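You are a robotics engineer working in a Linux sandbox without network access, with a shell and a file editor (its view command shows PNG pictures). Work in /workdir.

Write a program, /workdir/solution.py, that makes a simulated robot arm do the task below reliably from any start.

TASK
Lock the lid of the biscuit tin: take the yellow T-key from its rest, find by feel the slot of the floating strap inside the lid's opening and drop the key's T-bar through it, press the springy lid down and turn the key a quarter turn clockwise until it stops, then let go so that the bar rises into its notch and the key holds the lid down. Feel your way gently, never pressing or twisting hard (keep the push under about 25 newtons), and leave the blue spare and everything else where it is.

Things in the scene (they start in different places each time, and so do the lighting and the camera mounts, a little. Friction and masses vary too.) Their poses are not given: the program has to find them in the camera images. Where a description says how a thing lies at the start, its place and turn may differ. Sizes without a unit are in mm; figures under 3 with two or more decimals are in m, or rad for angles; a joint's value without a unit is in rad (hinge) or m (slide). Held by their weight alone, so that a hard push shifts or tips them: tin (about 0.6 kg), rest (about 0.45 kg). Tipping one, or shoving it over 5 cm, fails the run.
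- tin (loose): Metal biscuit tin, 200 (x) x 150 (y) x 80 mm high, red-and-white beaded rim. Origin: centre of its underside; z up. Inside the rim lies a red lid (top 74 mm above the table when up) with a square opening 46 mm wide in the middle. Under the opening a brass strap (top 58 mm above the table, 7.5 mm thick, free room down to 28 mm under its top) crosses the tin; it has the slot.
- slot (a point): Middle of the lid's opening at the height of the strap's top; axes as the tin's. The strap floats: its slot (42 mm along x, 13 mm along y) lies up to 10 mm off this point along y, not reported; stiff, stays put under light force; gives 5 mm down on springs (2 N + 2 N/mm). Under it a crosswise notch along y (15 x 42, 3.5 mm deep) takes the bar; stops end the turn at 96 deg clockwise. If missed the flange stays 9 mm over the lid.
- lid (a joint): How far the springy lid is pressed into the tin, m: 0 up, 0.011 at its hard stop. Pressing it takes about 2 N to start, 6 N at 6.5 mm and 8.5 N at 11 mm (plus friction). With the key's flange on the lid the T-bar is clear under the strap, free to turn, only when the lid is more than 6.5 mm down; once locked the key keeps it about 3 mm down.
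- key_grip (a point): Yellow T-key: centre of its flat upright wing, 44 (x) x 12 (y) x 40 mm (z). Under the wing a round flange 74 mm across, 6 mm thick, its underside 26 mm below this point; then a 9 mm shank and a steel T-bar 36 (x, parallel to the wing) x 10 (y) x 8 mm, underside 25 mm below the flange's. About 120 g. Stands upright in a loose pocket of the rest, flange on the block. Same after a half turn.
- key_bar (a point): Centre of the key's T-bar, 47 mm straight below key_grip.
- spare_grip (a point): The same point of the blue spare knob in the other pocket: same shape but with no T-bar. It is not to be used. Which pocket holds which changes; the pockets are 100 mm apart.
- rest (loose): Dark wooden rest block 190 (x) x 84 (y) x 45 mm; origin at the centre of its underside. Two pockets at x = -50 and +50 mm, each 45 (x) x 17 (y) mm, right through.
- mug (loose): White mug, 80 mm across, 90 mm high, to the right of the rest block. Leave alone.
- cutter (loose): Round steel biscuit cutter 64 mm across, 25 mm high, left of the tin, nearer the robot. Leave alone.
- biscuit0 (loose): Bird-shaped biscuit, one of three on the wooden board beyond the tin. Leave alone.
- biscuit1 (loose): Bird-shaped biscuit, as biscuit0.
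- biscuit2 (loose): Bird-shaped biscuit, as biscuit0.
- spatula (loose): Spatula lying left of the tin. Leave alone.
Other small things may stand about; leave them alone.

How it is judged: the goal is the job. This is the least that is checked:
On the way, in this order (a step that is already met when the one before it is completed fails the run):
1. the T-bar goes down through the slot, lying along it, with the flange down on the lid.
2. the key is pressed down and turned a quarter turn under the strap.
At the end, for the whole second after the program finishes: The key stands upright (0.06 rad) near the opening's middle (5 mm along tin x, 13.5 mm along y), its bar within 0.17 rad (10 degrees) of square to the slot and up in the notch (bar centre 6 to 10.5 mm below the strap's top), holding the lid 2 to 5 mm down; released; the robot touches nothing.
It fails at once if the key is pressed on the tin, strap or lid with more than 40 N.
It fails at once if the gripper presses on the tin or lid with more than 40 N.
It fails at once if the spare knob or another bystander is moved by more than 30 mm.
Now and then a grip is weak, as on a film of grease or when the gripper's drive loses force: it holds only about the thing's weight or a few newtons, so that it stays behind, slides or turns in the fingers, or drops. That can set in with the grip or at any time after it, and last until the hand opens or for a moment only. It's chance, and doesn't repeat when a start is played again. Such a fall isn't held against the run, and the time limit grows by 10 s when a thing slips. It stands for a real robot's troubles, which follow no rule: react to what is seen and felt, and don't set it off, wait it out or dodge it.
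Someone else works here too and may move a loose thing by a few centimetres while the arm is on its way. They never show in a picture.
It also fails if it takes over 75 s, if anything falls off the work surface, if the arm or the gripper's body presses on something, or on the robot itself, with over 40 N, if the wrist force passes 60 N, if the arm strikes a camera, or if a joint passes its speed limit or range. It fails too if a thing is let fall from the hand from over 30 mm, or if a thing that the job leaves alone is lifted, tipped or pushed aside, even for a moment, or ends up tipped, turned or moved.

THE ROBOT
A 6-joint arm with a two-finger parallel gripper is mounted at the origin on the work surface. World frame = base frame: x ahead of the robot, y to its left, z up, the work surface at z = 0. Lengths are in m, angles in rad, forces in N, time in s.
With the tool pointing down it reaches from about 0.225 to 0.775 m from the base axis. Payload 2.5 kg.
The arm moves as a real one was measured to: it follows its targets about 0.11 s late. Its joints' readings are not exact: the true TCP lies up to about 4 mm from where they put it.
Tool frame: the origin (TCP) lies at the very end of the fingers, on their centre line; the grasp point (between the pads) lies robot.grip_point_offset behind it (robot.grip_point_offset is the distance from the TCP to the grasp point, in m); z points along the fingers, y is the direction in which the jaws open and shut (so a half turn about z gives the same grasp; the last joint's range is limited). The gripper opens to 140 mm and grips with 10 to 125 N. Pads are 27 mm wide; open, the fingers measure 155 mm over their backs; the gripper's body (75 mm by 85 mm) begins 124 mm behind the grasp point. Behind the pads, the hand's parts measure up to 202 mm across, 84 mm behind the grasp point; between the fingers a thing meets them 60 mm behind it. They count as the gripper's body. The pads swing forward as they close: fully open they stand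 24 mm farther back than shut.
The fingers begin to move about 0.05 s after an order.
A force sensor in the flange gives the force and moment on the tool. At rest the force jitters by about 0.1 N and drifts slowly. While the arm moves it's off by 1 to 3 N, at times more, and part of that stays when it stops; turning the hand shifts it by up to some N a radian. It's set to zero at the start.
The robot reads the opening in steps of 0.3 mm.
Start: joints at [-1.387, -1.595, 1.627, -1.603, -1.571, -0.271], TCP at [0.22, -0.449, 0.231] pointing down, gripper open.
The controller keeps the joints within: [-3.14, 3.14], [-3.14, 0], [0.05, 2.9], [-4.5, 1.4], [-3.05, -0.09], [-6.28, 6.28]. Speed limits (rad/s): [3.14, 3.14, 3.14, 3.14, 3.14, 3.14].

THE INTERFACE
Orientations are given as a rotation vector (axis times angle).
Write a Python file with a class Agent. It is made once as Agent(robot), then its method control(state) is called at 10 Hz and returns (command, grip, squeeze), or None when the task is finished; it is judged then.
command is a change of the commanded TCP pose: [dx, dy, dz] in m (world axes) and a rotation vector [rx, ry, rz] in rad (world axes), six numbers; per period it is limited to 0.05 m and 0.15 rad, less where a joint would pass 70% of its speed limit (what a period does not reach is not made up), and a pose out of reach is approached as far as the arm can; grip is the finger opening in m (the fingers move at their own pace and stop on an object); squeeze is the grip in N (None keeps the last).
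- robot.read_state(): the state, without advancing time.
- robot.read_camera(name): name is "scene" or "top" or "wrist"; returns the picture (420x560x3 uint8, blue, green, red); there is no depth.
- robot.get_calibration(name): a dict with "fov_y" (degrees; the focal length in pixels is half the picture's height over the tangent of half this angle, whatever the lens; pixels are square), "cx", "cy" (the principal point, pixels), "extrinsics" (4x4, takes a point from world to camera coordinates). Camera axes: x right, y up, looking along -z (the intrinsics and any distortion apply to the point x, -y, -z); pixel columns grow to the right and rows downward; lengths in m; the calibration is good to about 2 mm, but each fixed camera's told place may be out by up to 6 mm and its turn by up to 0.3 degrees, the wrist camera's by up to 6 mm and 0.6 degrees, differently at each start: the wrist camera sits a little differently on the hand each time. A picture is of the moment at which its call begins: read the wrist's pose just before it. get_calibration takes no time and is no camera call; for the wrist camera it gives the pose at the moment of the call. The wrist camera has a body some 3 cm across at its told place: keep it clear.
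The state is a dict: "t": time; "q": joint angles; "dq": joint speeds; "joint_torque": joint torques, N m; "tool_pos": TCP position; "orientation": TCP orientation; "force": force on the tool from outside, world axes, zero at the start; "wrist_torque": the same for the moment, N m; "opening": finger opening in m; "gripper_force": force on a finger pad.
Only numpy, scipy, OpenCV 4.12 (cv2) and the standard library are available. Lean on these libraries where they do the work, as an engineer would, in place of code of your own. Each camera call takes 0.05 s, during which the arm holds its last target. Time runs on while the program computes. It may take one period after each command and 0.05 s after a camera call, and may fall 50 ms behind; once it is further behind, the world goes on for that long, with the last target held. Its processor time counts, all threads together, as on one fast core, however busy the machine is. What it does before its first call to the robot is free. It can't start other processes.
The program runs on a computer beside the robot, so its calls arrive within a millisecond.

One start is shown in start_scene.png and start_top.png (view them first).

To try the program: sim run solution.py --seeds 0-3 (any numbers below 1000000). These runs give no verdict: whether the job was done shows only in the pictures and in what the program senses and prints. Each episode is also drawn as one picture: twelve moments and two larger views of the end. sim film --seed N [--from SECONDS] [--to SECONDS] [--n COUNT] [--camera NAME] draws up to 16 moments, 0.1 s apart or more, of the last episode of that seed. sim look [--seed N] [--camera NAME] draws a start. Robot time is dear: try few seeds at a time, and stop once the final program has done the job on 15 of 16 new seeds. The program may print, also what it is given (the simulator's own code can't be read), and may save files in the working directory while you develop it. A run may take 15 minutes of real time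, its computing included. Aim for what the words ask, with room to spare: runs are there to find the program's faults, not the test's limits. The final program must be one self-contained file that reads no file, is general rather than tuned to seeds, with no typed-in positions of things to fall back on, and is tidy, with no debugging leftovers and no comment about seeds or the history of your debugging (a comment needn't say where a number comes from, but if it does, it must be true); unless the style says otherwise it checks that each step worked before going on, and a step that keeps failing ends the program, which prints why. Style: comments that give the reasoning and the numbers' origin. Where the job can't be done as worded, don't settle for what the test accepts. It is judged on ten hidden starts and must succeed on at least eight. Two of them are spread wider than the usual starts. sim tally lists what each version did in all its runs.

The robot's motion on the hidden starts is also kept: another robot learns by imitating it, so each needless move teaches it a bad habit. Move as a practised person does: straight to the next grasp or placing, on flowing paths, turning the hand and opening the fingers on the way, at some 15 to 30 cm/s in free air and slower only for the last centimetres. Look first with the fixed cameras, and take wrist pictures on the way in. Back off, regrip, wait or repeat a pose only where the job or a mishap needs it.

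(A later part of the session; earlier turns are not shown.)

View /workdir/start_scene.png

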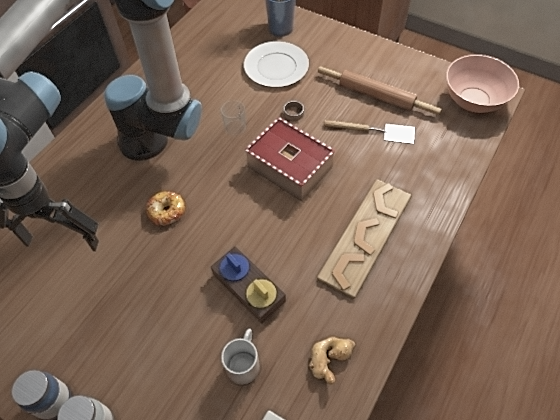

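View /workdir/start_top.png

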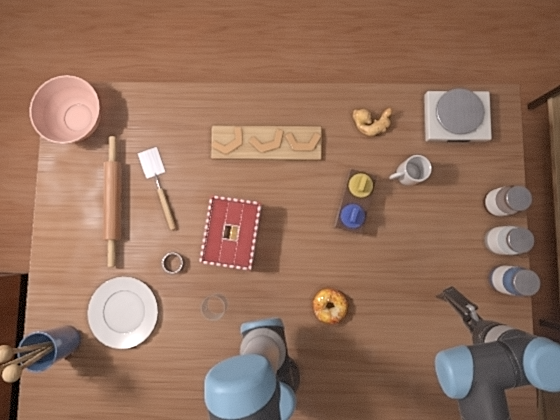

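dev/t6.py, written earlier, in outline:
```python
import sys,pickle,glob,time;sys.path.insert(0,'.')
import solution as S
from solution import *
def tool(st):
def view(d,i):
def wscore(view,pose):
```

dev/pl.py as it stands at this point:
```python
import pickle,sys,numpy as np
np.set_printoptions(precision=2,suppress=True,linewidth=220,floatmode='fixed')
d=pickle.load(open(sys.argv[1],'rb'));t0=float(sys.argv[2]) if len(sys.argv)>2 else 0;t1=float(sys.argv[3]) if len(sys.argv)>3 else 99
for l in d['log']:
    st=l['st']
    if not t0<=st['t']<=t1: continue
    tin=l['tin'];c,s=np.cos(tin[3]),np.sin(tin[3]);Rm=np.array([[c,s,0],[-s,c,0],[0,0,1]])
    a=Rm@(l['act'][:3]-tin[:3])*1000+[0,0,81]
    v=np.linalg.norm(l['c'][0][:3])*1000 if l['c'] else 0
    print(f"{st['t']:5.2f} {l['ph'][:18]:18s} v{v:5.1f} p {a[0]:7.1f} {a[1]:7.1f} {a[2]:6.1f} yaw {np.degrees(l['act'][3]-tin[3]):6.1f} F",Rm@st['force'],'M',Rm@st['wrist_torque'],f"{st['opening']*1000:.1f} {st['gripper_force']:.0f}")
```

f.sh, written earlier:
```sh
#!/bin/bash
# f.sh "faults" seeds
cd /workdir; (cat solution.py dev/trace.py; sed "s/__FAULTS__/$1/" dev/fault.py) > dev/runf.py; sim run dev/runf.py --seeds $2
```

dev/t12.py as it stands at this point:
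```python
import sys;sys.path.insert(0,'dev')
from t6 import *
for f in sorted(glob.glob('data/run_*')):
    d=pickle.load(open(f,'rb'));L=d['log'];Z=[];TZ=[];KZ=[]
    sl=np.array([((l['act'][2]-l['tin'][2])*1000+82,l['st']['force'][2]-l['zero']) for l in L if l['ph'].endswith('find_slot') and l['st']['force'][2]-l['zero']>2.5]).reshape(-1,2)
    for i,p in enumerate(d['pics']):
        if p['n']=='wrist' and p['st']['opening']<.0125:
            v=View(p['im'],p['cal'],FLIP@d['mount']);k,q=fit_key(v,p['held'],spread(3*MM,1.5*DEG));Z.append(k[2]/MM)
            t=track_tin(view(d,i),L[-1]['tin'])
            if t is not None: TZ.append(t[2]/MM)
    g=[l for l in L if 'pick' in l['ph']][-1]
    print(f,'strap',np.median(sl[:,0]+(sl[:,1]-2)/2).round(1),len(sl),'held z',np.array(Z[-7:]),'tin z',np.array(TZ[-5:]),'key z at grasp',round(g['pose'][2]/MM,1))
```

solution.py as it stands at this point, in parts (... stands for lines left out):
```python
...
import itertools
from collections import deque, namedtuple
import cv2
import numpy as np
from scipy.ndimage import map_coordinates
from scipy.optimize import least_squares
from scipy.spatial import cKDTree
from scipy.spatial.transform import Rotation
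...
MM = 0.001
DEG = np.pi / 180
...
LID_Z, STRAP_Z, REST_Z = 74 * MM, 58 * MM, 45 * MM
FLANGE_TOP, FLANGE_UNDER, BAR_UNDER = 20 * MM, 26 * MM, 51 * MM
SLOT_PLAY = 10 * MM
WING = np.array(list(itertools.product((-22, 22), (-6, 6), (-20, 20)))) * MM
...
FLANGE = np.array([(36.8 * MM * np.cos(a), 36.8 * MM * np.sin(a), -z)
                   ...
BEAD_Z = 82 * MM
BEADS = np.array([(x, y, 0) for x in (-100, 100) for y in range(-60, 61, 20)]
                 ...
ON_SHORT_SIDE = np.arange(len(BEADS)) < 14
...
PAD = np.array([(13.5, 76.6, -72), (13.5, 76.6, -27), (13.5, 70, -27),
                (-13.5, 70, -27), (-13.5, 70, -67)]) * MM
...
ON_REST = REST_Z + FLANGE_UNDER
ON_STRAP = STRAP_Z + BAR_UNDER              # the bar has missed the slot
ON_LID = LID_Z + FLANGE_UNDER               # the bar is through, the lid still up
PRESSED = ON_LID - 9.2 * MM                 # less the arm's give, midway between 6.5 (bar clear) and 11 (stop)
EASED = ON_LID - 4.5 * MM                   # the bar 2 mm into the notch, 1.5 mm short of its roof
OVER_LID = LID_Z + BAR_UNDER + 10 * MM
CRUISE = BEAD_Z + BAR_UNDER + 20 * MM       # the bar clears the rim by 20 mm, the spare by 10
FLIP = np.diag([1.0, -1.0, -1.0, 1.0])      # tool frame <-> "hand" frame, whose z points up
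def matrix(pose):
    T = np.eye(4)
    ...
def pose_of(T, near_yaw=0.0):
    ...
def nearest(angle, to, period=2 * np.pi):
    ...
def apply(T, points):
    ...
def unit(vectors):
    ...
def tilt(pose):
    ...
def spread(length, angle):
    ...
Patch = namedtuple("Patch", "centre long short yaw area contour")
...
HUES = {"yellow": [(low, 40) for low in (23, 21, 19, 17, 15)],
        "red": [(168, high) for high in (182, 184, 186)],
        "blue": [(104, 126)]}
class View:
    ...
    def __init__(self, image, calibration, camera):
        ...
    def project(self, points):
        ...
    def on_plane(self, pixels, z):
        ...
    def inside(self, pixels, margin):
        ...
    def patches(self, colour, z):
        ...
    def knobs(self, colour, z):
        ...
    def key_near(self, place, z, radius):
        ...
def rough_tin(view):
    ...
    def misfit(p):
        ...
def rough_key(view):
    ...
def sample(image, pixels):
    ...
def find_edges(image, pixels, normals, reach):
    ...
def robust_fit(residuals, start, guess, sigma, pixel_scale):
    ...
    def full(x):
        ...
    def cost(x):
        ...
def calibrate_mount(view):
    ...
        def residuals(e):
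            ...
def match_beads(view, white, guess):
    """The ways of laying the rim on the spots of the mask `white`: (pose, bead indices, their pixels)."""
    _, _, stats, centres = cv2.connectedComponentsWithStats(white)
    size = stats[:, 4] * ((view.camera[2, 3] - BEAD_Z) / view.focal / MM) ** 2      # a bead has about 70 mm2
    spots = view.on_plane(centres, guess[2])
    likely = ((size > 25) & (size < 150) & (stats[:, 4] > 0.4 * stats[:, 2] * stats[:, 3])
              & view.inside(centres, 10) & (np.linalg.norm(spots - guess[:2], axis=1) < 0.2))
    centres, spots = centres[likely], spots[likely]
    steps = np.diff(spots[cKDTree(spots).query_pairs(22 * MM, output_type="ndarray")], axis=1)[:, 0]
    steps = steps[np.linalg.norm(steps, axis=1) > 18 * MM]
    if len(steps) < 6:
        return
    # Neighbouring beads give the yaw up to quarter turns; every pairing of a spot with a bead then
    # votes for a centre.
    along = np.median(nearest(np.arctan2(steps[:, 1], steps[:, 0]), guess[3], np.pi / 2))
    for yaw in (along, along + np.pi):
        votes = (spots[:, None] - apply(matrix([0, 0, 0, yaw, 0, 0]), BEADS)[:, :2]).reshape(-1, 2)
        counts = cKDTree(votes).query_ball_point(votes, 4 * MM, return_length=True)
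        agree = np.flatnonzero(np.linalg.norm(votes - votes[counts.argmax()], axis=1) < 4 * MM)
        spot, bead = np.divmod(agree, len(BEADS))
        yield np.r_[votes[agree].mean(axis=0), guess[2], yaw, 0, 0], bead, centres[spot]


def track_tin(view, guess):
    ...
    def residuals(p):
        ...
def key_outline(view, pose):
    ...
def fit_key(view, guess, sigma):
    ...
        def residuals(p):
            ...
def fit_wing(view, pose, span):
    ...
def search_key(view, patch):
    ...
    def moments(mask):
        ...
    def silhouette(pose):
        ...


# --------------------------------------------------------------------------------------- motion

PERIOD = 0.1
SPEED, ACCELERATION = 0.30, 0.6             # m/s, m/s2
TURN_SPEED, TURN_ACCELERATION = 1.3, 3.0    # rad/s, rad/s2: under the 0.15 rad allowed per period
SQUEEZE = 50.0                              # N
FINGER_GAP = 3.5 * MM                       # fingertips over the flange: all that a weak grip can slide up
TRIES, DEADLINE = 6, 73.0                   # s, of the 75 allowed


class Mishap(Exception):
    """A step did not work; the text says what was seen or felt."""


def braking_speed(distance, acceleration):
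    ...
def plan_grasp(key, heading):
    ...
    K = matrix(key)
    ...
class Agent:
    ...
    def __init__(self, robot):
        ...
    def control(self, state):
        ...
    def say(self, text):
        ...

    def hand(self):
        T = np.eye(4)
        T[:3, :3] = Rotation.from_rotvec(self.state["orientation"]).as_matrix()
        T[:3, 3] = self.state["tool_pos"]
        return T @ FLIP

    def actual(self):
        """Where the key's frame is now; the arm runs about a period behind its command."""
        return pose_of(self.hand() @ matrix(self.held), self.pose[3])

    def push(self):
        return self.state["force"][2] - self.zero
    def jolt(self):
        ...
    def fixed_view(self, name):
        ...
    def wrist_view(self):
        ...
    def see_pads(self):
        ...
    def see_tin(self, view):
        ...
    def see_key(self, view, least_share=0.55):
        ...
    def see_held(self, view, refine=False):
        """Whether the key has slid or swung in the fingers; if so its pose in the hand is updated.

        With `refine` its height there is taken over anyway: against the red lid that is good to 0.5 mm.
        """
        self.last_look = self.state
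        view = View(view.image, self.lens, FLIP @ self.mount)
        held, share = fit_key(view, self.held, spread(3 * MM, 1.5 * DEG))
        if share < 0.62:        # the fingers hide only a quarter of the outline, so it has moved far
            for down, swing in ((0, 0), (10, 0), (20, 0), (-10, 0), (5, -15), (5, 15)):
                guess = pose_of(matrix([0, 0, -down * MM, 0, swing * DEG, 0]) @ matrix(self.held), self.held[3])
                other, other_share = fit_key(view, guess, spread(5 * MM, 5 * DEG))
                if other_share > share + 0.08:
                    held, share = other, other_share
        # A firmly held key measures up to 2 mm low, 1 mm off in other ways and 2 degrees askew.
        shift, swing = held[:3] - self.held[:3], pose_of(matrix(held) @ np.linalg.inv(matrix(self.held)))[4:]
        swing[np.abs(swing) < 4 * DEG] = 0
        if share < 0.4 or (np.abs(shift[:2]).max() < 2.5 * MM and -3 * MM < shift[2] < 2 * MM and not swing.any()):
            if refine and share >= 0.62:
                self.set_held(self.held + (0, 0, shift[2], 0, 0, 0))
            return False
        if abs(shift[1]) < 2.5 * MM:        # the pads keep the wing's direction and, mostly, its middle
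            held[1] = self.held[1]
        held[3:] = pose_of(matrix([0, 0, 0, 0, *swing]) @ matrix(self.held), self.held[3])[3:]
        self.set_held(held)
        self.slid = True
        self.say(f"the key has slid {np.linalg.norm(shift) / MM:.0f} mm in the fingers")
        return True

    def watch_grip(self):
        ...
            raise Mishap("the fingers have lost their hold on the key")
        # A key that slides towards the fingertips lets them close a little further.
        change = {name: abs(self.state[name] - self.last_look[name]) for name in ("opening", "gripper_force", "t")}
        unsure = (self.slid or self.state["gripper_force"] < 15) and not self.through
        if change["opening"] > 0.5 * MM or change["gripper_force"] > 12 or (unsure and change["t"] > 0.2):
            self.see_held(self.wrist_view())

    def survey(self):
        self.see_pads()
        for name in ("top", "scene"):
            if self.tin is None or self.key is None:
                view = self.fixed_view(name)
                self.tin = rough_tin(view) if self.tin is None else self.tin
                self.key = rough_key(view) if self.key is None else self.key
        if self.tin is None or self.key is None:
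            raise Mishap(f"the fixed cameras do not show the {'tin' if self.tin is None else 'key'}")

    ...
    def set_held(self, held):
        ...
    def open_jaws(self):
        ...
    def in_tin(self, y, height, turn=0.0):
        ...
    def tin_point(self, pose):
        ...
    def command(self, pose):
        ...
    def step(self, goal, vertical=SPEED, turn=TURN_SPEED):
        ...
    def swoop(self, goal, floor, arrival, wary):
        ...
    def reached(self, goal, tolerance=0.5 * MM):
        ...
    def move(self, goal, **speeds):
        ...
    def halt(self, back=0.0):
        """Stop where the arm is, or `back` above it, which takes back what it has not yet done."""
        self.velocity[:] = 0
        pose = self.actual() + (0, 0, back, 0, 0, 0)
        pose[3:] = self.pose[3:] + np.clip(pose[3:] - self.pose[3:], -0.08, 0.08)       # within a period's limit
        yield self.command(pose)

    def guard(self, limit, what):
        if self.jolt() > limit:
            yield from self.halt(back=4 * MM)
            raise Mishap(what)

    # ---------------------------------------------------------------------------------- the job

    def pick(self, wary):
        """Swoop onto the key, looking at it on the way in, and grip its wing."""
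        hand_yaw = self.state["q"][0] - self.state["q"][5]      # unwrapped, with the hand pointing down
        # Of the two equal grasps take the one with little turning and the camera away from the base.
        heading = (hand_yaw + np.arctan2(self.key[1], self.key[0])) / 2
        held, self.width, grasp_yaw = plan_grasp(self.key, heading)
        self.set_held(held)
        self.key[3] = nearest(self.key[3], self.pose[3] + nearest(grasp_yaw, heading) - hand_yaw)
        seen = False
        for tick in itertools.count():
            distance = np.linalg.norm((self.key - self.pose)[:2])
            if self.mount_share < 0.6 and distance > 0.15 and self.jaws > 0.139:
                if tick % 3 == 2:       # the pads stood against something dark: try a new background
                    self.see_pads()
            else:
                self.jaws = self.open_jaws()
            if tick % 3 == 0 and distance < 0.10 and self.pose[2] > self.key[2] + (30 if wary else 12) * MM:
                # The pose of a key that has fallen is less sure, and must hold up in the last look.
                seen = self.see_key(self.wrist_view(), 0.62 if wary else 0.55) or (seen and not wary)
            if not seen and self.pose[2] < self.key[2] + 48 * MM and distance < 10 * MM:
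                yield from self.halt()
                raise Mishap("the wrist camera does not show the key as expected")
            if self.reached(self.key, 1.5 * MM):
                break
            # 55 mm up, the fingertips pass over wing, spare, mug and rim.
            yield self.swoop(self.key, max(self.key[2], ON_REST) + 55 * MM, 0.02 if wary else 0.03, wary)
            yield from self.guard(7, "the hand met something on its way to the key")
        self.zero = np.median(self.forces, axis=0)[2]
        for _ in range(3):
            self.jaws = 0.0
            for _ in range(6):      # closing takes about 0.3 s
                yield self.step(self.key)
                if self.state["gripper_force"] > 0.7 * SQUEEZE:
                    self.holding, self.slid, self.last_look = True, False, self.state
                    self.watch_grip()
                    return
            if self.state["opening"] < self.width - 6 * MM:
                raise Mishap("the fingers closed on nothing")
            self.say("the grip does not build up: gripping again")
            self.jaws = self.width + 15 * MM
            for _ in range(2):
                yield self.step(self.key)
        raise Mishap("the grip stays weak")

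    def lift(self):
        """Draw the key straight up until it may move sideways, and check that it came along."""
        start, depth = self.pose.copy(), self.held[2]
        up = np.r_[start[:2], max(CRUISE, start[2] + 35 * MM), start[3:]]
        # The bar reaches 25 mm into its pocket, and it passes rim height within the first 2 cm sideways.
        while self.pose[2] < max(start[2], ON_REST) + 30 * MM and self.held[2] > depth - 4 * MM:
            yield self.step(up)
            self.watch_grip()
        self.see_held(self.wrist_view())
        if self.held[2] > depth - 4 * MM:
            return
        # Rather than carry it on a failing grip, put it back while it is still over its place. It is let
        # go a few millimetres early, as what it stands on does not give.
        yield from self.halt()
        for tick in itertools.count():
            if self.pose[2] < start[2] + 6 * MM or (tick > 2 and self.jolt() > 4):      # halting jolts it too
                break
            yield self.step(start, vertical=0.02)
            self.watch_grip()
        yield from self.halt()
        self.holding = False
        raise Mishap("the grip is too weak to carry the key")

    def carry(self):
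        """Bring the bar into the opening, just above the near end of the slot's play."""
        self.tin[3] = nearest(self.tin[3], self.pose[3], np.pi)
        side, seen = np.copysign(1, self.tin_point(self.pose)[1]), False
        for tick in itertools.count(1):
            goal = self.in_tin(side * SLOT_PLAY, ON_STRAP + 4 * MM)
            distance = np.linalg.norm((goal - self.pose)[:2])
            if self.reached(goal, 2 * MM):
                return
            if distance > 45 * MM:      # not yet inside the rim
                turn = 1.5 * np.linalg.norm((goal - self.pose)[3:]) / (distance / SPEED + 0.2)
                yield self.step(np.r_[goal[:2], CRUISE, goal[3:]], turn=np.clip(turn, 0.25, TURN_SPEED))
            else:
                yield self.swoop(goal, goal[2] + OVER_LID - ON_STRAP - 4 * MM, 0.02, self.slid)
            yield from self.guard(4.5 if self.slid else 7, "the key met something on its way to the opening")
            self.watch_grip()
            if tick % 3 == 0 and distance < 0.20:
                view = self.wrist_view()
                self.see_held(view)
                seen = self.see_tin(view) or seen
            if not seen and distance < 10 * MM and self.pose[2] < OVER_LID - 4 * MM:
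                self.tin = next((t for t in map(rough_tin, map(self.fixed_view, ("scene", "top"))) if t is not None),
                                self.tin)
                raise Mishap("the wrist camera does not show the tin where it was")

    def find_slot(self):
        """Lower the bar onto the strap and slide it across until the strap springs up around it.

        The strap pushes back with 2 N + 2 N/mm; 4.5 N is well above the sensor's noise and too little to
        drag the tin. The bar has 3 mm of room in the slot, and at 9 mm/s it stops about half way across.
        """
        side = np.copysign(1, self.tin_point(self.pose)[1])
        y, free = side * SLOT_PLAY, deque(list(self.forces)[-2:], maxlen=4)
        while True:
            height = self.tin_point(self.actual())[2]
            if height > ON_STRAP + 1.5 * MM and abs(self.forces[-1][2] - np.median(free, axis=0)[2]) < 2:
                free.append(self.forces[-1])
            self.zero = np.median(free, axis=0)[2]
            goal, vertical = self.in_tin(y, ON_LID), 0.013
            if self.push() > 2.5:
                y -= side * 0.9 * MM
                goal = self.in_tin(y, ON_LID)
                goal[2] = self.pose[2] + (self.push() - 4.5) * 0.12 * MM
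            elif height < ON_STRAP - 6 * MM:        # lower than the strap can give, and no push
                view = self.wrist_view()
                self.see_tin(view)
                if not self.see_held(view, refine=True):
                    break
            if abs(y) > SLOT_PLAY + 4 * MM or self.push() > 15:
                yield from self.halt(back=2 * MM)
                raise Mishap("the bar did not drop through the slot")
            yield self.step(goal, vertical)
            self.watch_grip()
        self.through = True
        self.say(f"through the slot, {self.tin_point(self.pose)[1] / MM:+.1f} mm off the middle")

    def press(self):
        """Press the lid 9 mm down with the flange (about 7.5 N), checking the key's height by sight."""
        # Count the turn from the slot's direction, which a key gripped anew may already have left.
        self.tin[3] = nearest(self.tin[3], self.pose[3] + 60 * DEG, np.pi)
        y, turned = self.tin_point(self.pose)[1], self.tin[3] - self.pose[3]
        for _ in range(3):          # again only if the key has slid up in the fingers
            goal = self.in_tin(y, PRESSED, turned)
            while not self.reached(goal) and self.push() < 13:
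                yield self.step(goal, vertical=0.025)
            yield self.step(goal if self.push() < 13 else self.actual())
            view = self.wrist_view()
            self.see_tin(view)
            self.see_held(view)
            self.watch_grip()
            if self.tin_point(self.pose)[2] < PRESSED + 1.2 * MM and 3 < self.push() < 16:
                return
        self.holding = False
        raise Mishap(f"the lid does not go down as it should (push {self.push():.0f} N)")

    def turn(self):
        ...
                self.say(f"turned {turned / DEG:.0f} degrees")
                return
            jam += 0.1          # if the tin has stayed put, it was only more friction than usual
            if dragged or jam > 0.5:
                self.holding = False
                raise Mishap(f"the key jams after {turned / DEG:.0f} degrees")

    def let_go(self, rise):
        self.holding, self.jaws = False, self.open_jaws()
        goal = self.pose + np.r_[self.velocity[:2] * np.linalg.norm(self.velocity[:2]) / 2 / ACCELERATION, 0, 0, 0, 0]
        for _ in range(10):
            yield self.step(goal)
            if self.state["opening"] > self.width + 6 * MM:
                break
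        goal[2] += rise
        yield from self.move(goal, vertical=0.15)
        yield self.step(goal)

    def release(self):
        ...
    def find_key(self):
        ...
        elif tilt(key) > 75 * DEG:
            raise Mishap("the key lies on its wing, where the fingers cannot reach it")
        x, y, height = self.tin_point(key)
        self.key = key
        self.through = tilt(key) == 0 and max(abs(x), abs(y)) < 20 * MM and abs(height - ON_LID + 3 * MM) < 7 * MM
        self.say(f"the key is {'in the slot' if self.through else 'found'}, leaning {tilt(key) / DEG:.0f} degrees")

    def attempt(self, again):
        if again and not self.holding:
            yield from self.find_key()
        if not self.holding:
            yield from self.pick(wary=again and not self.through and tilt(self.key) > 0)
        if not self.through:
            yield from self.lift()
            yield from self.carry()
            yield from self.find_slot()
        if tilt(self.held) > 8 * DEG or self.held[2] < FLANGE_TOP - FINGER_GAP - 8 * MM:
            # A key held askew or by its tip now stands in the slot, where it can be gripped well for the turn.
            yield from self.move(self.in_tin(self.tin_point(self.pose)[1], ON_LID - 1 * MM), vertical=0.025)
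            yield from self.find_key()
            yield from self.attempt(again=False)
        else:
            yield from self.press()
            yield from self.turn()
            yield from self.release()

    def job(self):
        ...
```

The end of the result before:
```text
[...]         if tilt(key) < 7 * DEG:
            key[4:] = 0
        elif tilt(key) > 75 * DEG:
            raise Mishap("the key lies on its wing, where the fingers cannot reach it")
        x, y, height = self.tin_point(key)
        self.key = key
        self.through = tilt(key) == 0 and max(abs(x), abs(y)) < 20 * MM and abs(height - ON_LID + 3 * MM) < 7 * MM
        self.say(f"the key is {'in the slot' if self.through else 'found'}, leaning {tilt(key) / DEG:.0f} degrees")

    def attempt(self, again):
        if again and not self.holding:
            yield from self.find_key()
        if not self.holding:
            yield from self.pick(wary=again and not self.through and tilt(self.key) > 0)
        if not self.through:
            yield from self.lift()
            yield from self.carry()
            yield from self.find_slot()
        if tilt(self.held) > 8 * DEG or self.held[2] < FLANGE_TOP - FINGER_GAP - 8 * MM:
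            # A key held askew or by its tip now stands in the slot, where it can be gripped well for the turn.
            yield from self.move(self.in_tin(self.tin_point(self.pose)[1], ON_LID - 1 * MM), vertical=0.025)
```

```bash
cd /workdir; python3 - <<'E'
s=open('solution.py').read()
def rep(a,b):
    global s
    assert s.count(a)==1,a
    s=s.replace(a,b)
rep('''TRIES, DEADLINE = 6, 73.0                   # s, of the 75 allowed''','''TRIES = 6                                   # a try takes about 10 s
DEADLINE = 73.0                             # s, of the 75 allowed''')
rep('''SQUEEZE = 50.0                              # N''','''SQUEEZE = 50.0                              # N: ample for a 1.2 N key, a 7.5 N push and a 0.1 N m twist''')
rep('''    def actual(self):''','''    def hand_yaw(self):
        """The yaw of a hand that points down, counted through whole turns as the last joint is."""
        return self.state["q"][0] - self.state["q"][5]

    def actual(self):''')
rep('''    def pick(self, wary):
        """Swoop onto the key, looking at it on the way in, and grip its wing."""
        hand_yaw = self.state["q"][0] - self.state["q"][5]      # unwrapped, with the hand pointing down
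        # Of the two equal grasps take the one with little turning and the camera away from the base.
        heading = (hand_yaw + np.arctan2(self.key[1], self.key[0])) / 2
''','''    def reach(self, wary):
        """Swoop onto the key, turning the hand, narrowing the jaws and looking at it on the way in."""
        # Of the two equal grasps take the one with little turning and the camera away from the base,
        # but not so far clockwise that the last joint would lack room for what is to come.
        heading = max((self.hand_yaw() + np.arctan2(self.key[1], self.key[0])) / 2, -45 * DEG)
''')
rep('nearest(grasp_yaw, heading) - hand_yaw)','nearest(grasp_yaw, heading) - self.hand_yaw())')
rep('''            if self.reached(self.key, 1.5 * MM):
                break
''','''            if self.reached(self.key, 1.5 * MM):
                return
''')
rep('''to the key")
        self.zero = np.median''','''to the key")

    def grip(self):
        """Close on the wing, and check that the force builds up at the wing's width."""
        self.zero = np.median''')
rep('''            yield from self.pick(wary=again and not self.through and tilt(self.key) > 0)
''','''            yield from self.reach(wary=tilt(self.key) > 0)
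            yield from self.grip()
''')
rep('''        self.tin[3] = nearest(self.tin[3], self.pose[3], np.pi)
        side, seen''','''        self.tin[3] = nearest(self.tin[3], self.pose[3], np.pi)
        if self.hand_yaw() + self.tin[3] - self.pose[3] < -205 * DEG:   # the last joint ends at 360 degrees,
            self.tin[3] += np.pi                                        # and the turn may take 103 more
        side, seen''')
rep('''                self.tin = next((t for t in map(rough_tin, map(self.fixed_view, ("scene", "top"))) if t is not None),
                                self.tin)
''','''                tin = rough_tin(self.fixed_view("scene"))      # the arm now hides it from the top camera
                self.tin = self.tin if tin is None else tin
''')
rep('''            goal, vertical = self.in_tin(y, ON_LID), 0.013
''','''            goal = self.in_tin(y, ON_LID)
''')
rep('''                goal[2] = self.pose[2] + (self.push() - 4.5) * 0.12 * MM
''','''                # A quarter of the error per period (the spring has 0.5 mm/N) is steady despite the lag.
                goal[2] = self.pose[2] + (self.push() - 4.5) * 0.12 * MM
''')
rep('''            yield self.step(goal, vertical)
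            self.watch_grip()
        self.through''','''            yield self.step(goal, vertical=0.013)
            self.watch_grip()
        self.through''')
rep('''            if height > ON_STRAP + 1.5 * MM and abs''','''            # The sensor's offset changes with every move, so it is taken just before the bar lands.
            if height > ON_STRAP + 1.5 * MM and abs''')
rep('''            goal = self.in_tin(y, PRESSED, turned)
''','''            goal = self.in_tin(y, PRESSED, turned)
            # The spring gives at most 8.5 N, so 13 N means the hard stop or something in the way.
''')
rep('''        # A firmly held key measures up to 2 mm low, 1 mm off in other ways and 2 degrees askew.''','''        # A firmly held key measures up to about 2 mm low, 1.5 mm aside and 2 degrees askew.''')
rep('''    def let_go(self, rise):
''','''    def let_go(self, rise):
        """Open the fingers, coming to rest if the arm was moving, and draw them up by `rise`."""
''')
rep('''    def guard(self, limit, what):
''','''    def guard(self, limit, what):
        """Recoil from an unexpected contact."""
''')
rep('''    def survey(self):
''','''    def survey(self):
        """Before moving: calibrate the wrist camera, and find tin and key to about a centimetre."""
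''')
rep('''    def attempt(self, again):
''','''    def attempt(self, again):
        """Do whatever is left of the job, from wherever the key is."""
''')
open('solution.py','w').write(s)
E
cat > dev/stale.py <<'E'


# development only: the program believes a stale key pose until it is nearly there
Traced = Agent
class Agent(Traced):
    def survey(s):
        Traced.survey(s); s.key += np.array([0.022, -0.027, 0, 0.2, 0, 0]); s.blind = True
    def see_key(s, view, *a, **k):
        if s.blind and np.linalg.norm((s.key - s.pose)[:2]) > 0.03: return True
        s.blind = False
        return Traced.see_key(s, view, *a, **k)
E
cat solution.py dev/trace.py dev/stale.py > dev/run.py; sim run dev/run.py --seeds 113,118 | grep -v drawn
cat > dev/t13.py <<'E'
import sys;sys.path.insert(0,'dev')
from t6 import *
J=[];S_=[]
for f in sorted(glob.glob('data/run_*')):
    d=pickle.load(open(f,'rb'));L=d['log'];F=np.array([l['st']['force'] for l in L])
    j=[np.linalg.norm(F[i]-np.median(F[i-5:i+1],0)) for i in range(5,len(L)) if L[i]['ph'].endswith(('pick','reach','carry')) and L[i]['c'][1]>0 or L[i]['ph'].endswith('carry')]
    print(f,round(max(j),1),'q6',round(max(l['st']['q'][5] for l in L),2))
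v=view(d,-1);b=v.image.min(2);n,l,st,c=cv2.connectedComponentsWithStats(((b>180)&(b>.82*v.image.max(2))).astype('u1'));a=st[1:,4]*((v.camera[2,3]-.08)/v.focal/MM)**2;print(np.median(a[a>25]))
E
python3 dev/t13.py; python3 dev/pl.py $(ls -t data/run_* | head -1) 1.0 4 | cut -c1-100
```

```text
seed 113: ran (12.35 s)
  peaks (forces smoothed over 0.04 s; joint_speed as a share of its limit): {'wrist_N': 6.39, 'joint_speed': 0.41}
  printed:
      7.3 s  through the slot, -0.2 mm off the middle
      9.8 s  turned 95 degrees
     11.0 s  locked: lid about 3.6 mm down, bar +1 degrees off square
    /workdir/data/run_449_138.pkl cpu max 0.085
seed 118: ran (12.75 s)
  peaks (forces smoothed over 0.04 s; joint_speed as a share of its limit): {'wrist_N': 6.7, 'joint_speed': 0.45}; upsets: ['tin was moved 15 mm at 5.0 s']
  printed:
      7.8 s  through the slot, -7.3 mm off the middle
     10.2 s  turned 95 degrees
     11.4 s  locked: lid about 3.7 mm down, bar +1 degrees off square
    /workdir/data/run_475_219.pkl cpu max 0.073
2 run
data/run_427_13.pkl 2.7 q6 1.3
data/run_435_100.pkl 3.0 q6 1.47
data/run_449_138.pkl 3.2 q6 1.55
data/run_456_156.pkl 4.2 q6 2.11
data/run_475_219.pkl 2.6 q6 5.25
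data/run_484_7.pkl 2.3 q6 0.93
data/run_489_147.pkl 3.6 q6 1.83
data/run_516_99.pkl 3.2 q6 1.67
data/run_543_162.pkl 3.6 q6 1.96
60.38627581994115
 1.00 attempt/reach      v 27.2 p  -140.1  -445.0  181.1 yaw  -46.8 F [-2.18  0.71  0.73] M [-0.01  
 1.15 attempt/reach      v 21.8 p  -113.3  -425.3  171.7 yaw  -44.1 F [-2.16 -1.17  1.24] M [-0.16  
 1.25 attempt/reach      v 16.8 p   -95.6  -412.6  164.2 yaw  -42.2 F [-0.77 -0.17  0.75] M [ 0.01 -
 1.35 attempt/reach      v 12.4 p   -80.0  -401.1  155.2 yaw  -40.1 F [-1.22  2.45  0.93] M [ 0.03 -
 1.50 attempt/reach      v 11.5 p   -67.7  -390.4  145.1 yaw  -38.3 F [-1.65 -1.03  0.85] M [-0.13  
 1.60 attempt/reach      v 12.2 p   -64.7  -381.4  140.4 yaw  -38.7 F [-1.30 -0.23  0.16] M [-0.06 -
 1.70 attempt/reach      v  9.5 p   -67.6  -371.9  136.2 yaw  -40.6 F [-0.46 -0.84  0.50] M [ 0.01 -
 1.85 attempt/reach      v 10.6 p   -76.4  -364.4  132.2 yaw  -43.2 F [-1.00  1.03  1.35] M [ 0.00 -
 1.95 attempt/reach      v 17.6 p   -82.7  -363.0  128.0 yaw  -44.5 F [-1.98  1.56  1.83] M [-0.04  
 2.05 attempt/reach      v 13.1 p   -85.4  -362.6  117.5 yaw  -45.3 F [-2.56  0.29  1.77] M [-0.02  
 2.20 attempt/reach      v  9.1 p   -86.2  -362.2   99.9 yaw  -45.9 F [-1.50  0.31  0.97] M [-0.06  
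 2.30 attempt/reach      v  6.4 p   -86.2  -362.1   89.0 yaw  -47.2 F [-1.50  0.82  0.41] M [-0.03  
 2.40 attempt/reach      v  4.5 p   -86.2  -362.1   79.8 yaw  -47.8 F [-1.53  1.59 -0.17] M [-0.01  
 2.50 attempt/grip       v  0.4 p   -86.2  -362.0   73.2 yaw  -48.0 F [-1.54  1.46  0.42] M [-0.02  
 2.60 attempt/grip       v  0.0 p   -86.2  -362.0   69.1 yaw  -48.0 F [-0.85  0.93  0.66] M [-0.03  
 2.70 attempt/grip       v  0.0 p   -86.2  -362.0   67.9 yaw  -48.0 F [-1.68  1.00  0.35] M [-0.03  
 2.80 attempt/lift       v  7.2 p   -86.1  -362.3   68.0 yaw  -48.0 F [-1.66  1.48  5.28] M [ 0.25  
 2.90 attempt/lift       v 14.4 p   -86.3  -361.9   69.1 yaw  -48.0 F [-1.55  0.77 -1.34] M [ 0.00  
 3.00 attempt/lift       v 21.6 p   -86.4  -361.8   76.2 yaw  -48.0 F [-1.96  1.64 -2.37] M [-0.00  
 3.10 attempt/carry      v 20.7 p   -86.3  -361.9   90.5 yaw  -48.0 F [-1.02 -0.19 -1.95] M [-0.00  
 3.25 attempt/carry      v 19.7 p   -85.8  -360.7  113.1 yaw  -47.5 F [-1.71 -0.46 -2.27] M [-0.10  
 3.35 attempt/carry      v 22.8 p   -84.0  -353.7  129.1 yaw  -45.4 F [-0.75 -0.05 -1.17] M [-0.17  
 3.45 attempt/carry      v 28.8 p   -80.4  -339.9  142.2 yaw  -41.7 F [-2.34  0.39 -0.38] M [-0.15  
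 3.55 attempt/carry      v 30.0 p   -75.2  -318.9  149.5 yaw  -37.2 F [-2.75 -1.24 -1.38] M [-0.17  
 3.65 attempt/carry      v 30.0 p   -68.6  -292.1  151.6 yaw  -32.8 F [-1.78 -0.53 -2.38] M [-0.07  
 3.75 attempt/carry      v 30.0 p   -61.5  -263.3  151.9 yaw  -28.6 F [-0.88  0.62  0.29] M [-0.02  
 3.85 attempt/carry      v 30.0 p   -54.4  -234.3  151.9 yaw  -24.6 F [-2.48  1.14 -0.92] M [-0.03  
 3.95 attempt/carry      v 30.0 p   -47.3  -205.2  151.9 yaw  -20.8 F [-3.52  1.48 -1.86] M [-0.03
```

```bash
cd /workdir; sed -i 's/a bead has about 70 mm2/a bead shows about 60 mm2/' solution.py; python3 -m pyflakes solution.py 2>/dev/null; awk 'length>120' solution.py; md5sum solution.py; sim run solution.py --seeds 5000-5007
```

```text
dc9ef6691e72f5d60f5e2b5814604fa2  solution.py
seed 5000: ran (12.05 s)
  peaks (forces smoothed over 0.04 s; joint_speed as a share of its limit): {'wrist_N': 6.44, 'joint_speed': 0.41}; upsets: ['tin was moved 32 mm at 2.1 s']
  printed:
      7.0 s  through the slot, -3.6 mm off the middle
      9.6 s  turned 95 degrees
     10.7 s  locked: lid about 4.1 mm down, bar +1 degrees off square
seed 5001: ran (13.3 s)
  peaks (forces smoothed over 0.04 s; joint_speed as a share of its limit): {'wrist_N': 6.5, 'joint_speed': 0.41}
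  printed:
      8.1 s  through the slot, -5.4 mm off the middle
     10.8 s  turned 96 degrees
     11.9 s  locked: lid about 3.9 mm down, bar +3 degrees off square
seed 5002: ran (13.7 s)
  peaks (forces smoothed over 0.04 s; joint_speed as a share of its limit): {'wrist_N': 5.82, 'joint_speed': 0.41}; upsets: ['tin was moved 31 mm at 4.2 s']
  printed:
      8.6 s  through the slot, -7.9 mm off the middle
     11.2 s  turned 95 degrees
     12.3 s  locked: lid about 3.8 mm down, bar -0 degrees off square
seed 5003: ran (12.4 s)
  peaks (forces smoothed over 0.04 s; joint_speed as a share of its limit): {'wrist_N': 5.86, 'joint_speed': 0.41}; upsets: ['tin was moved 25 mm at 1.9 s']
  printed:
      6.7 s  through the slot, -1.9 mm off the middle
      7.3 s  the key has slid 3 mm in the fingers
      9.9 s  turned 97 degrees
     11.1 s  locked: lid about 3.7 mm down, bar -2 degrees off square
seed 5004: ran (13.85 s)
  peaks (forces smoothed over 0.04 s; joint_speed as a share of its limit): {'wrist_N': 6.41, 'joint_speed': 0.41}
  printed:
      8.6 s  through the slot, -5.3 mm off the middle
     11.3 s  turned 96 degrees
     12.5 s  locked: lid about 3.5 mm down, bar +2 degrees off square
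seed 5005: ran (13.6 s)
  peaks (forces smoothed over 0.04 s; joint_speed as a share of its limit): {'wrist_N': 6.48, 'joint_speed': 0.41}
  printed:
      8.6 s  through the slot, +6.3 mm off the middle
     11.1 s  turned 95 degrees
     12.2 s  locked: lid about 4.1 mm down, bar -0 degrees off square
seed 5006: ran (12.5 s)
  peaks (forces smoothed over 0.04 s; joint_speed as a share of its limit): {'wrist_N': 6.61, 'joint_speed': 0.41}
  printed:
      7.4 s  through the slot, +2.8 mm off the middle
     10.0 s  turned 95 degrees
     11.2 s  locked: lid about 3.4 mm down, bar +3 degrees off square
seed 5007: ran (13.35 s)
  peaks (forces smoothed over 0.04 s; joint_speed as a share of its limit): {'wrist_N': 6.03, 'joint_speed': 0.41}
  printed:
      8.2 s  through the slot, +7.2 mm off the middle
     10.8 s  turned 95 degrees
     12.0 s  locked: lid about 4.0 mm down, bar +2 degrees off square
seed 5000 drawn, picture: /workdir/pics/film_55_5000.png
seed 5001 drawn, picture: /workdir/pics/film_55_5001.png
seed 5002 drawn, picture: /workdir/pics/film_55_5002.png
seed 5003 drawn, picture: /workdir/pics/film_55_5003.png
seed 5004 drawn, picture: /workdir/pics/film_55_5004.png
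seed 5005 drawn, picture: /workdir/pics/film_55_5005.png
seed 5006 drawn, picture: /workdir/pics/film_55_5006.png
seed 5007 drawn, picture: /workdir/pics/film_55_5007.png
8 run
```

```bash
cd /workdir; sim run solution.py --seeds 5008-5015 | grep -v drawn; python3 - <<'E'
import cv2,glob,numpy as np
fs=sorted(glob.glob('pics/film_*_50[01][0-9].png'),key=lambda f:f[-8:])
ims=[]
for f in fs:
    im=cv2.imread(f)[675:];im=cv2.resize(im,None,fx=.41,fy=.41,interpolation=cv2.INTER_AREA);cv2.putText(im,f[-8:-4],(5,30),0,.6,(0,255,0),2);ims.append(im)
cv2.imwrite('m.png',np.vstack([np.hstack(ims[i:i+4]) for i in range(0,16,4)]))
E
```

View /workdir/m.png

```text
seed 5008: ran (13.35 s)
  peaks (forces smoothed over 0.04 s; joint_speed as a share of its limit): {'wrist_N': 6.49, 'joint_speed': 0.41}
  printed:
      8.2 s  through the slot, +8.8 mm off the middle
     10.8 s  turned 96 degrees
     12.0 s  locked: lid about 3.7 mm down, bar +2 degrees off square
seed 5009: ran (12.75 s)
  peaks (forces smoothed over 0.04 s; joint_speed as a share of its limit): {'wrist_N': 6.93, 'joint_speed': 0.41}; upsets: ['tin was moved 29 mm at 3.9 s']
  printed:
      7.5 s  through the slot, +2.0 mm off the middle
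     10.2 s  turned 96 degrees
     11.4 s  locked: lid about 2.9 mm down, bar +2 degrees off square
seed 5010: ran (12.05 s)
  peaks (forces smoothed over 0.04 s; joint_speed as a share of its limit): {'wrist_N': 6.18, 'joint_speed': 0.41}; upsets: ['tin was moved 34 mm at 1.9 s']
  printed:
      6.8 s  through the slot, +2.7 mm off the middle
      9.6 s  turned 96 degrees
     10.7 s  locked: lid about 3.6 mm down, bar +1 degrees off square
seed 5011: ran (11.75 s)
  peaks (forces smoothed over 0.04 s; joint_speed as a share of its limit): {'wrist_N': 6.56, 'joint_speed': 0.41}
  printed:
      6.8 s  through the slot, +7.2 mm off the middle
      9.2 s  turned 95 degrees
     10.4 s  locked: lid about 3.7 mm down, bar +3 degrees off square
seed 5012: ran (13.3 s)
  peaks (forces smoothed over 0.04 s; joint_speed as a share of its limit): {'wrist_N': 6.02, 'joint_speed': 0.41}
  printed:
      8.0 s  through the slot, +4.4 mm off the middle
     10.8 s  turned 96 degrees
     11.9 s  locked: lid about 3.5 mm down, bar +2 degrees off square
seed 5013: stopped at 2.93 s: the force at the wrist passed 60 N (2.93 s)
  peaks (forces smoothed over 0.04 s; joint_speed as a share of its limit): {'wrist_N': 61.75, 'joint_speed': 0.26}
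  printed:
      2.8 s  the key has slid 23 mm in the fingers
seed 5014: ran (11.4 s)
  peaks (forces smoothed over 0.04 s; joint_speed as a share of its limit): {'wrist_N': 6.13, 'joint_speed': 0.41}
  printed:
      6.3 s  through the slot, -9.9 mm off the middle
      8.9 s  turned 95 degrees
     10.1 s  locked: lid about 4.1 mm down, bar -0 degrees off square
seed 5015: ran (12.45 s)
  peaks (forces smoothed over 0.04 s; joint_speed as a share of its limit): {'wrist_N': 5.99, 'joint_speed': 0.41}; upsets: ['tin was moved 31 mm at 3.7 s']
  printed:
      7.2 s  through the slot, +0.2 mm off the middle
      9.9 s  turned 96 degrees
     11.1 s  locked: lid about 3.2 mm down, bar -0 degrees off square
8 run
```

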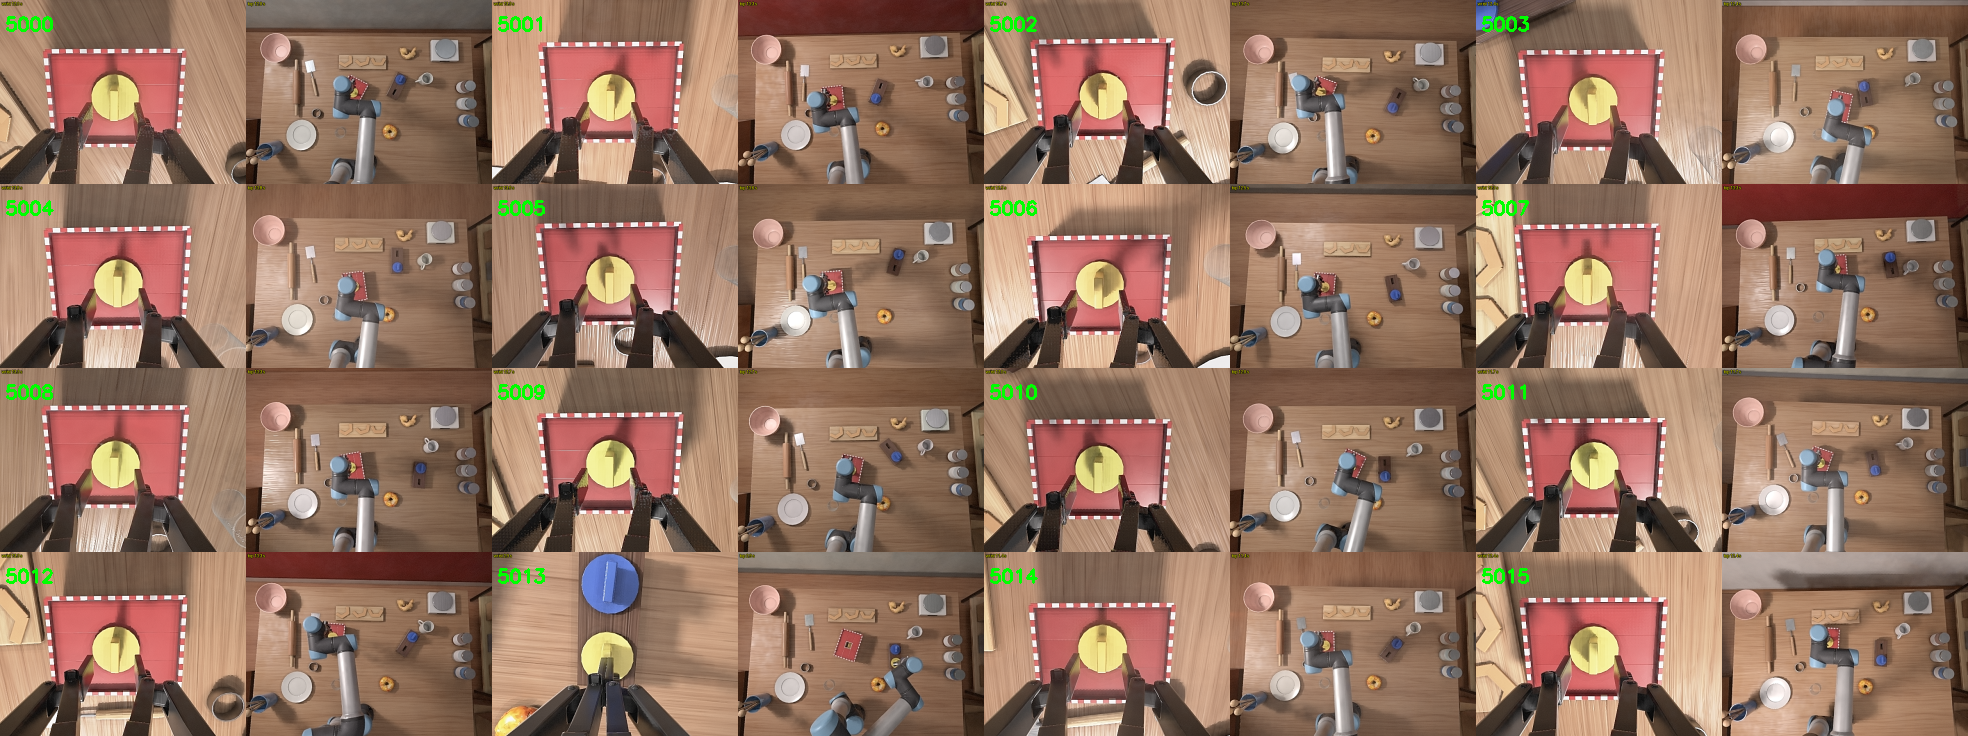

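```bash
cd /workdir; python3 - <<'E'
s=open('solution.py').read()
def rep(a,b):
    global s
    assert s.count(a)==1,a
    s=s.replace(a,b)
i=s.index('        # Rather than carry it on a failing grip');j=s.index('    def carry(self)')
s=s[:i]+'''        # Rather than carry it on a failing grip, leave it in its place and grip anew. The hand is still
        # rising and may slip right off, so it must come to rest before it is sent down: shut fingers
        # would strike the wing's top. The key is let go a little early, as its seat does not give.
        self.velocity[:] = 0
        if self.actual()[2] > start[2] + 8 * MM:
            for _ in range(3):
                yield self.step(self.pose)
                self.watch_grip()
            self.see_held(self.wrist_view())
            while self.pose[2] > start[2] + 8 * MM and self.jolt() < 4:
                yield self.step(start, vertical=0.015)
                self.watch_grip()
            yield from self.halt()
        self.holding = False
        raise Mishap("the grip is too weak to carry the key")

'''+s[j:]
rep('''        self.holding, self.jaws = False, self.open_jaws()
''','''        self.holding, self.jaws = False, self.open_jaws()
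        if self.velocity[2] < -0.03:        # a key that has just dropped lies right under the fingertips
            yield from self.halt()
        self.velocity[2] = 0
''')
rep('''        """Stop where the arm is, or `back` above it, which takes back what it has not yet done."""''',
    '''        """Send the arm back to where it is now, or `back` above that, undoing the step it lags behind."""''')
open('solution.py','w').write(s)
E
(dev/f.sh "[('lift',0,12.6,3)]" 5013; dev/f.sh "[('lift',0,12.6,5)]" 5014; dev/f.sh "[('lift',1,12.6,1)]" 5011; dev/f.sh "[('lift',2,12.3,1)]" 5010; dev/f.sh "[('carry',15,20,3)]" 5013) | grep -v "drawn\|^. run"
```

```text
seed 5013: ran (16.0 s)
  peaks (forces smoothed over 0.04 s; joint_speed as a share of its limit): {'wrist_N': 6.26, 'joint_speed': 0.41}; upsets: ['tin was moved 25 mm at 5.9 s']
  printed:
    FAULT ('lift', 0, 12.6, 3)
    fault on at 2.4 [ 28.19 366.16  67.81]
      2.7 s  the key has slid 22 mm in the fingers
      2.7 s  the grip is too weak to carry the key
      3.4 s  the key is found, leaning 0 degrees
     10.5 s  through the slot, +8.9 mm off the middle
     13.5 s  turned 97 degrees
     14.7 s  locked: lid about 3.6 mm down, bar -0 degrees off square
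    /workdir/data/run_510_52.pkl cpu max 0.094
seed 5014: ran (13.6 s)
  peaks (forces smoothed over 0.04 s; joint_speed as a share of its limit): {'wrist_N': 6.29, 'joint_speed': 0.41}
  printed:
    FAULT ('lift', 0, 12.6, 5)
    fault on at 2.45 [ -68.92 -457.1    66.72]
      2.8 s  the key has slid 18 mm in the fingers
      2.8 s  the grip is too weak to carry the key
      3.4 s  the key is found, leaning 0 degrees
      8.4 s  through the slot, -9.8 mm off the middle
     11.1 s  turned 95 degrees
     12.2 s  locked: lid about 4.3 mm down, bar -0 degrees off square
    /workdir/data/run_481_193.pkl cpu max 0.078
seed 5011: ran (16.35 s)
  peaks (forces smoothed over 0.04 s; joint_speed as a share of its limit): {'wrist_N': 6.73, 'joint_speed': 0.41}
  printed:
    FAULT ('lift', 1, 12.6, 1)
    fault on at 2.95 [-167.28  359.97   69.59]
      3.1 s  the key has slid 15 mm in the fingers
      5.5 s  the grip is too weak to carry the key
      6.2 s  the key is found, leaning 0 degrees
     11.3 s  through the slot, +7.3 mm off the middle
     13.8 s  turned 95 degrees
     15.0 s  locked: lid about 3.7 mm down, bar +0 degrees off square
    /workdir/data/run_469_151.pkl cpu max 0.094
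seed 5010: ran (17.14 s, 0.14 s of it while the program computed)
  peaks (forces smoothed over 0.04 s; joint_speed as a share of its limit): {'wrist_N': 5.53, 'joint_speed': 0.41}; upsets: ['tin was moved 34 mm at 1.9 s']
  printed:
    FAULT ('lift', 2, 12.3, 1)
    fault on at 2.85 [-89.9  209.78  76.67]
      3.0 s  the key has slid 4 mm in the fingers
      3.1 s  the fingers have lost their hold on the key
      3.4 s  the key is found, leaning 0 degrees
      5.2 s  the key has slid 42 mm in the fingers
      5.4 s  the fingers have lost their hold on the key
      6.0 s  the key is found, leaning 0 degrees
     11.6 s  through the slot, +2.8 mm off the middle
     14.6 s  turned 97 degrees
     15.8 s  locked: lid about 3.5 mm down, bar -2 degrees off square
    /workdir/data/run_513_-15.pkl cpu max 0.334
seed 5013: ran (15.85 s)
  peaks (forces smoothed over 0.04 s; joint_speed as a share of its limit): {'wrist_N': 6.02, 'joint_speed': 0.41}; upsets: ['tin was moved 25 mm at 3.7 s']
  printed:
    FAULT ('carry', 15, 20, 3)
    fault on at 4.35 [  1.44  -2.9  143.53]
      4.7 s  the key has slid 28 mm in the fingers
      5.0 s  the key has slid 2 mm in the fingers
      8.7 s  through the slot, +6.2 mm off the middle
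      9.7 s  the key is in the slot, leaning 0 degrees
     13.3 s  turned 95 degrees
     14.5 s  locked: lid about 3.5 mm down, bar +0 degrees off square
    /workdir/data/run_510_52.pkl cpu max 0.184
```

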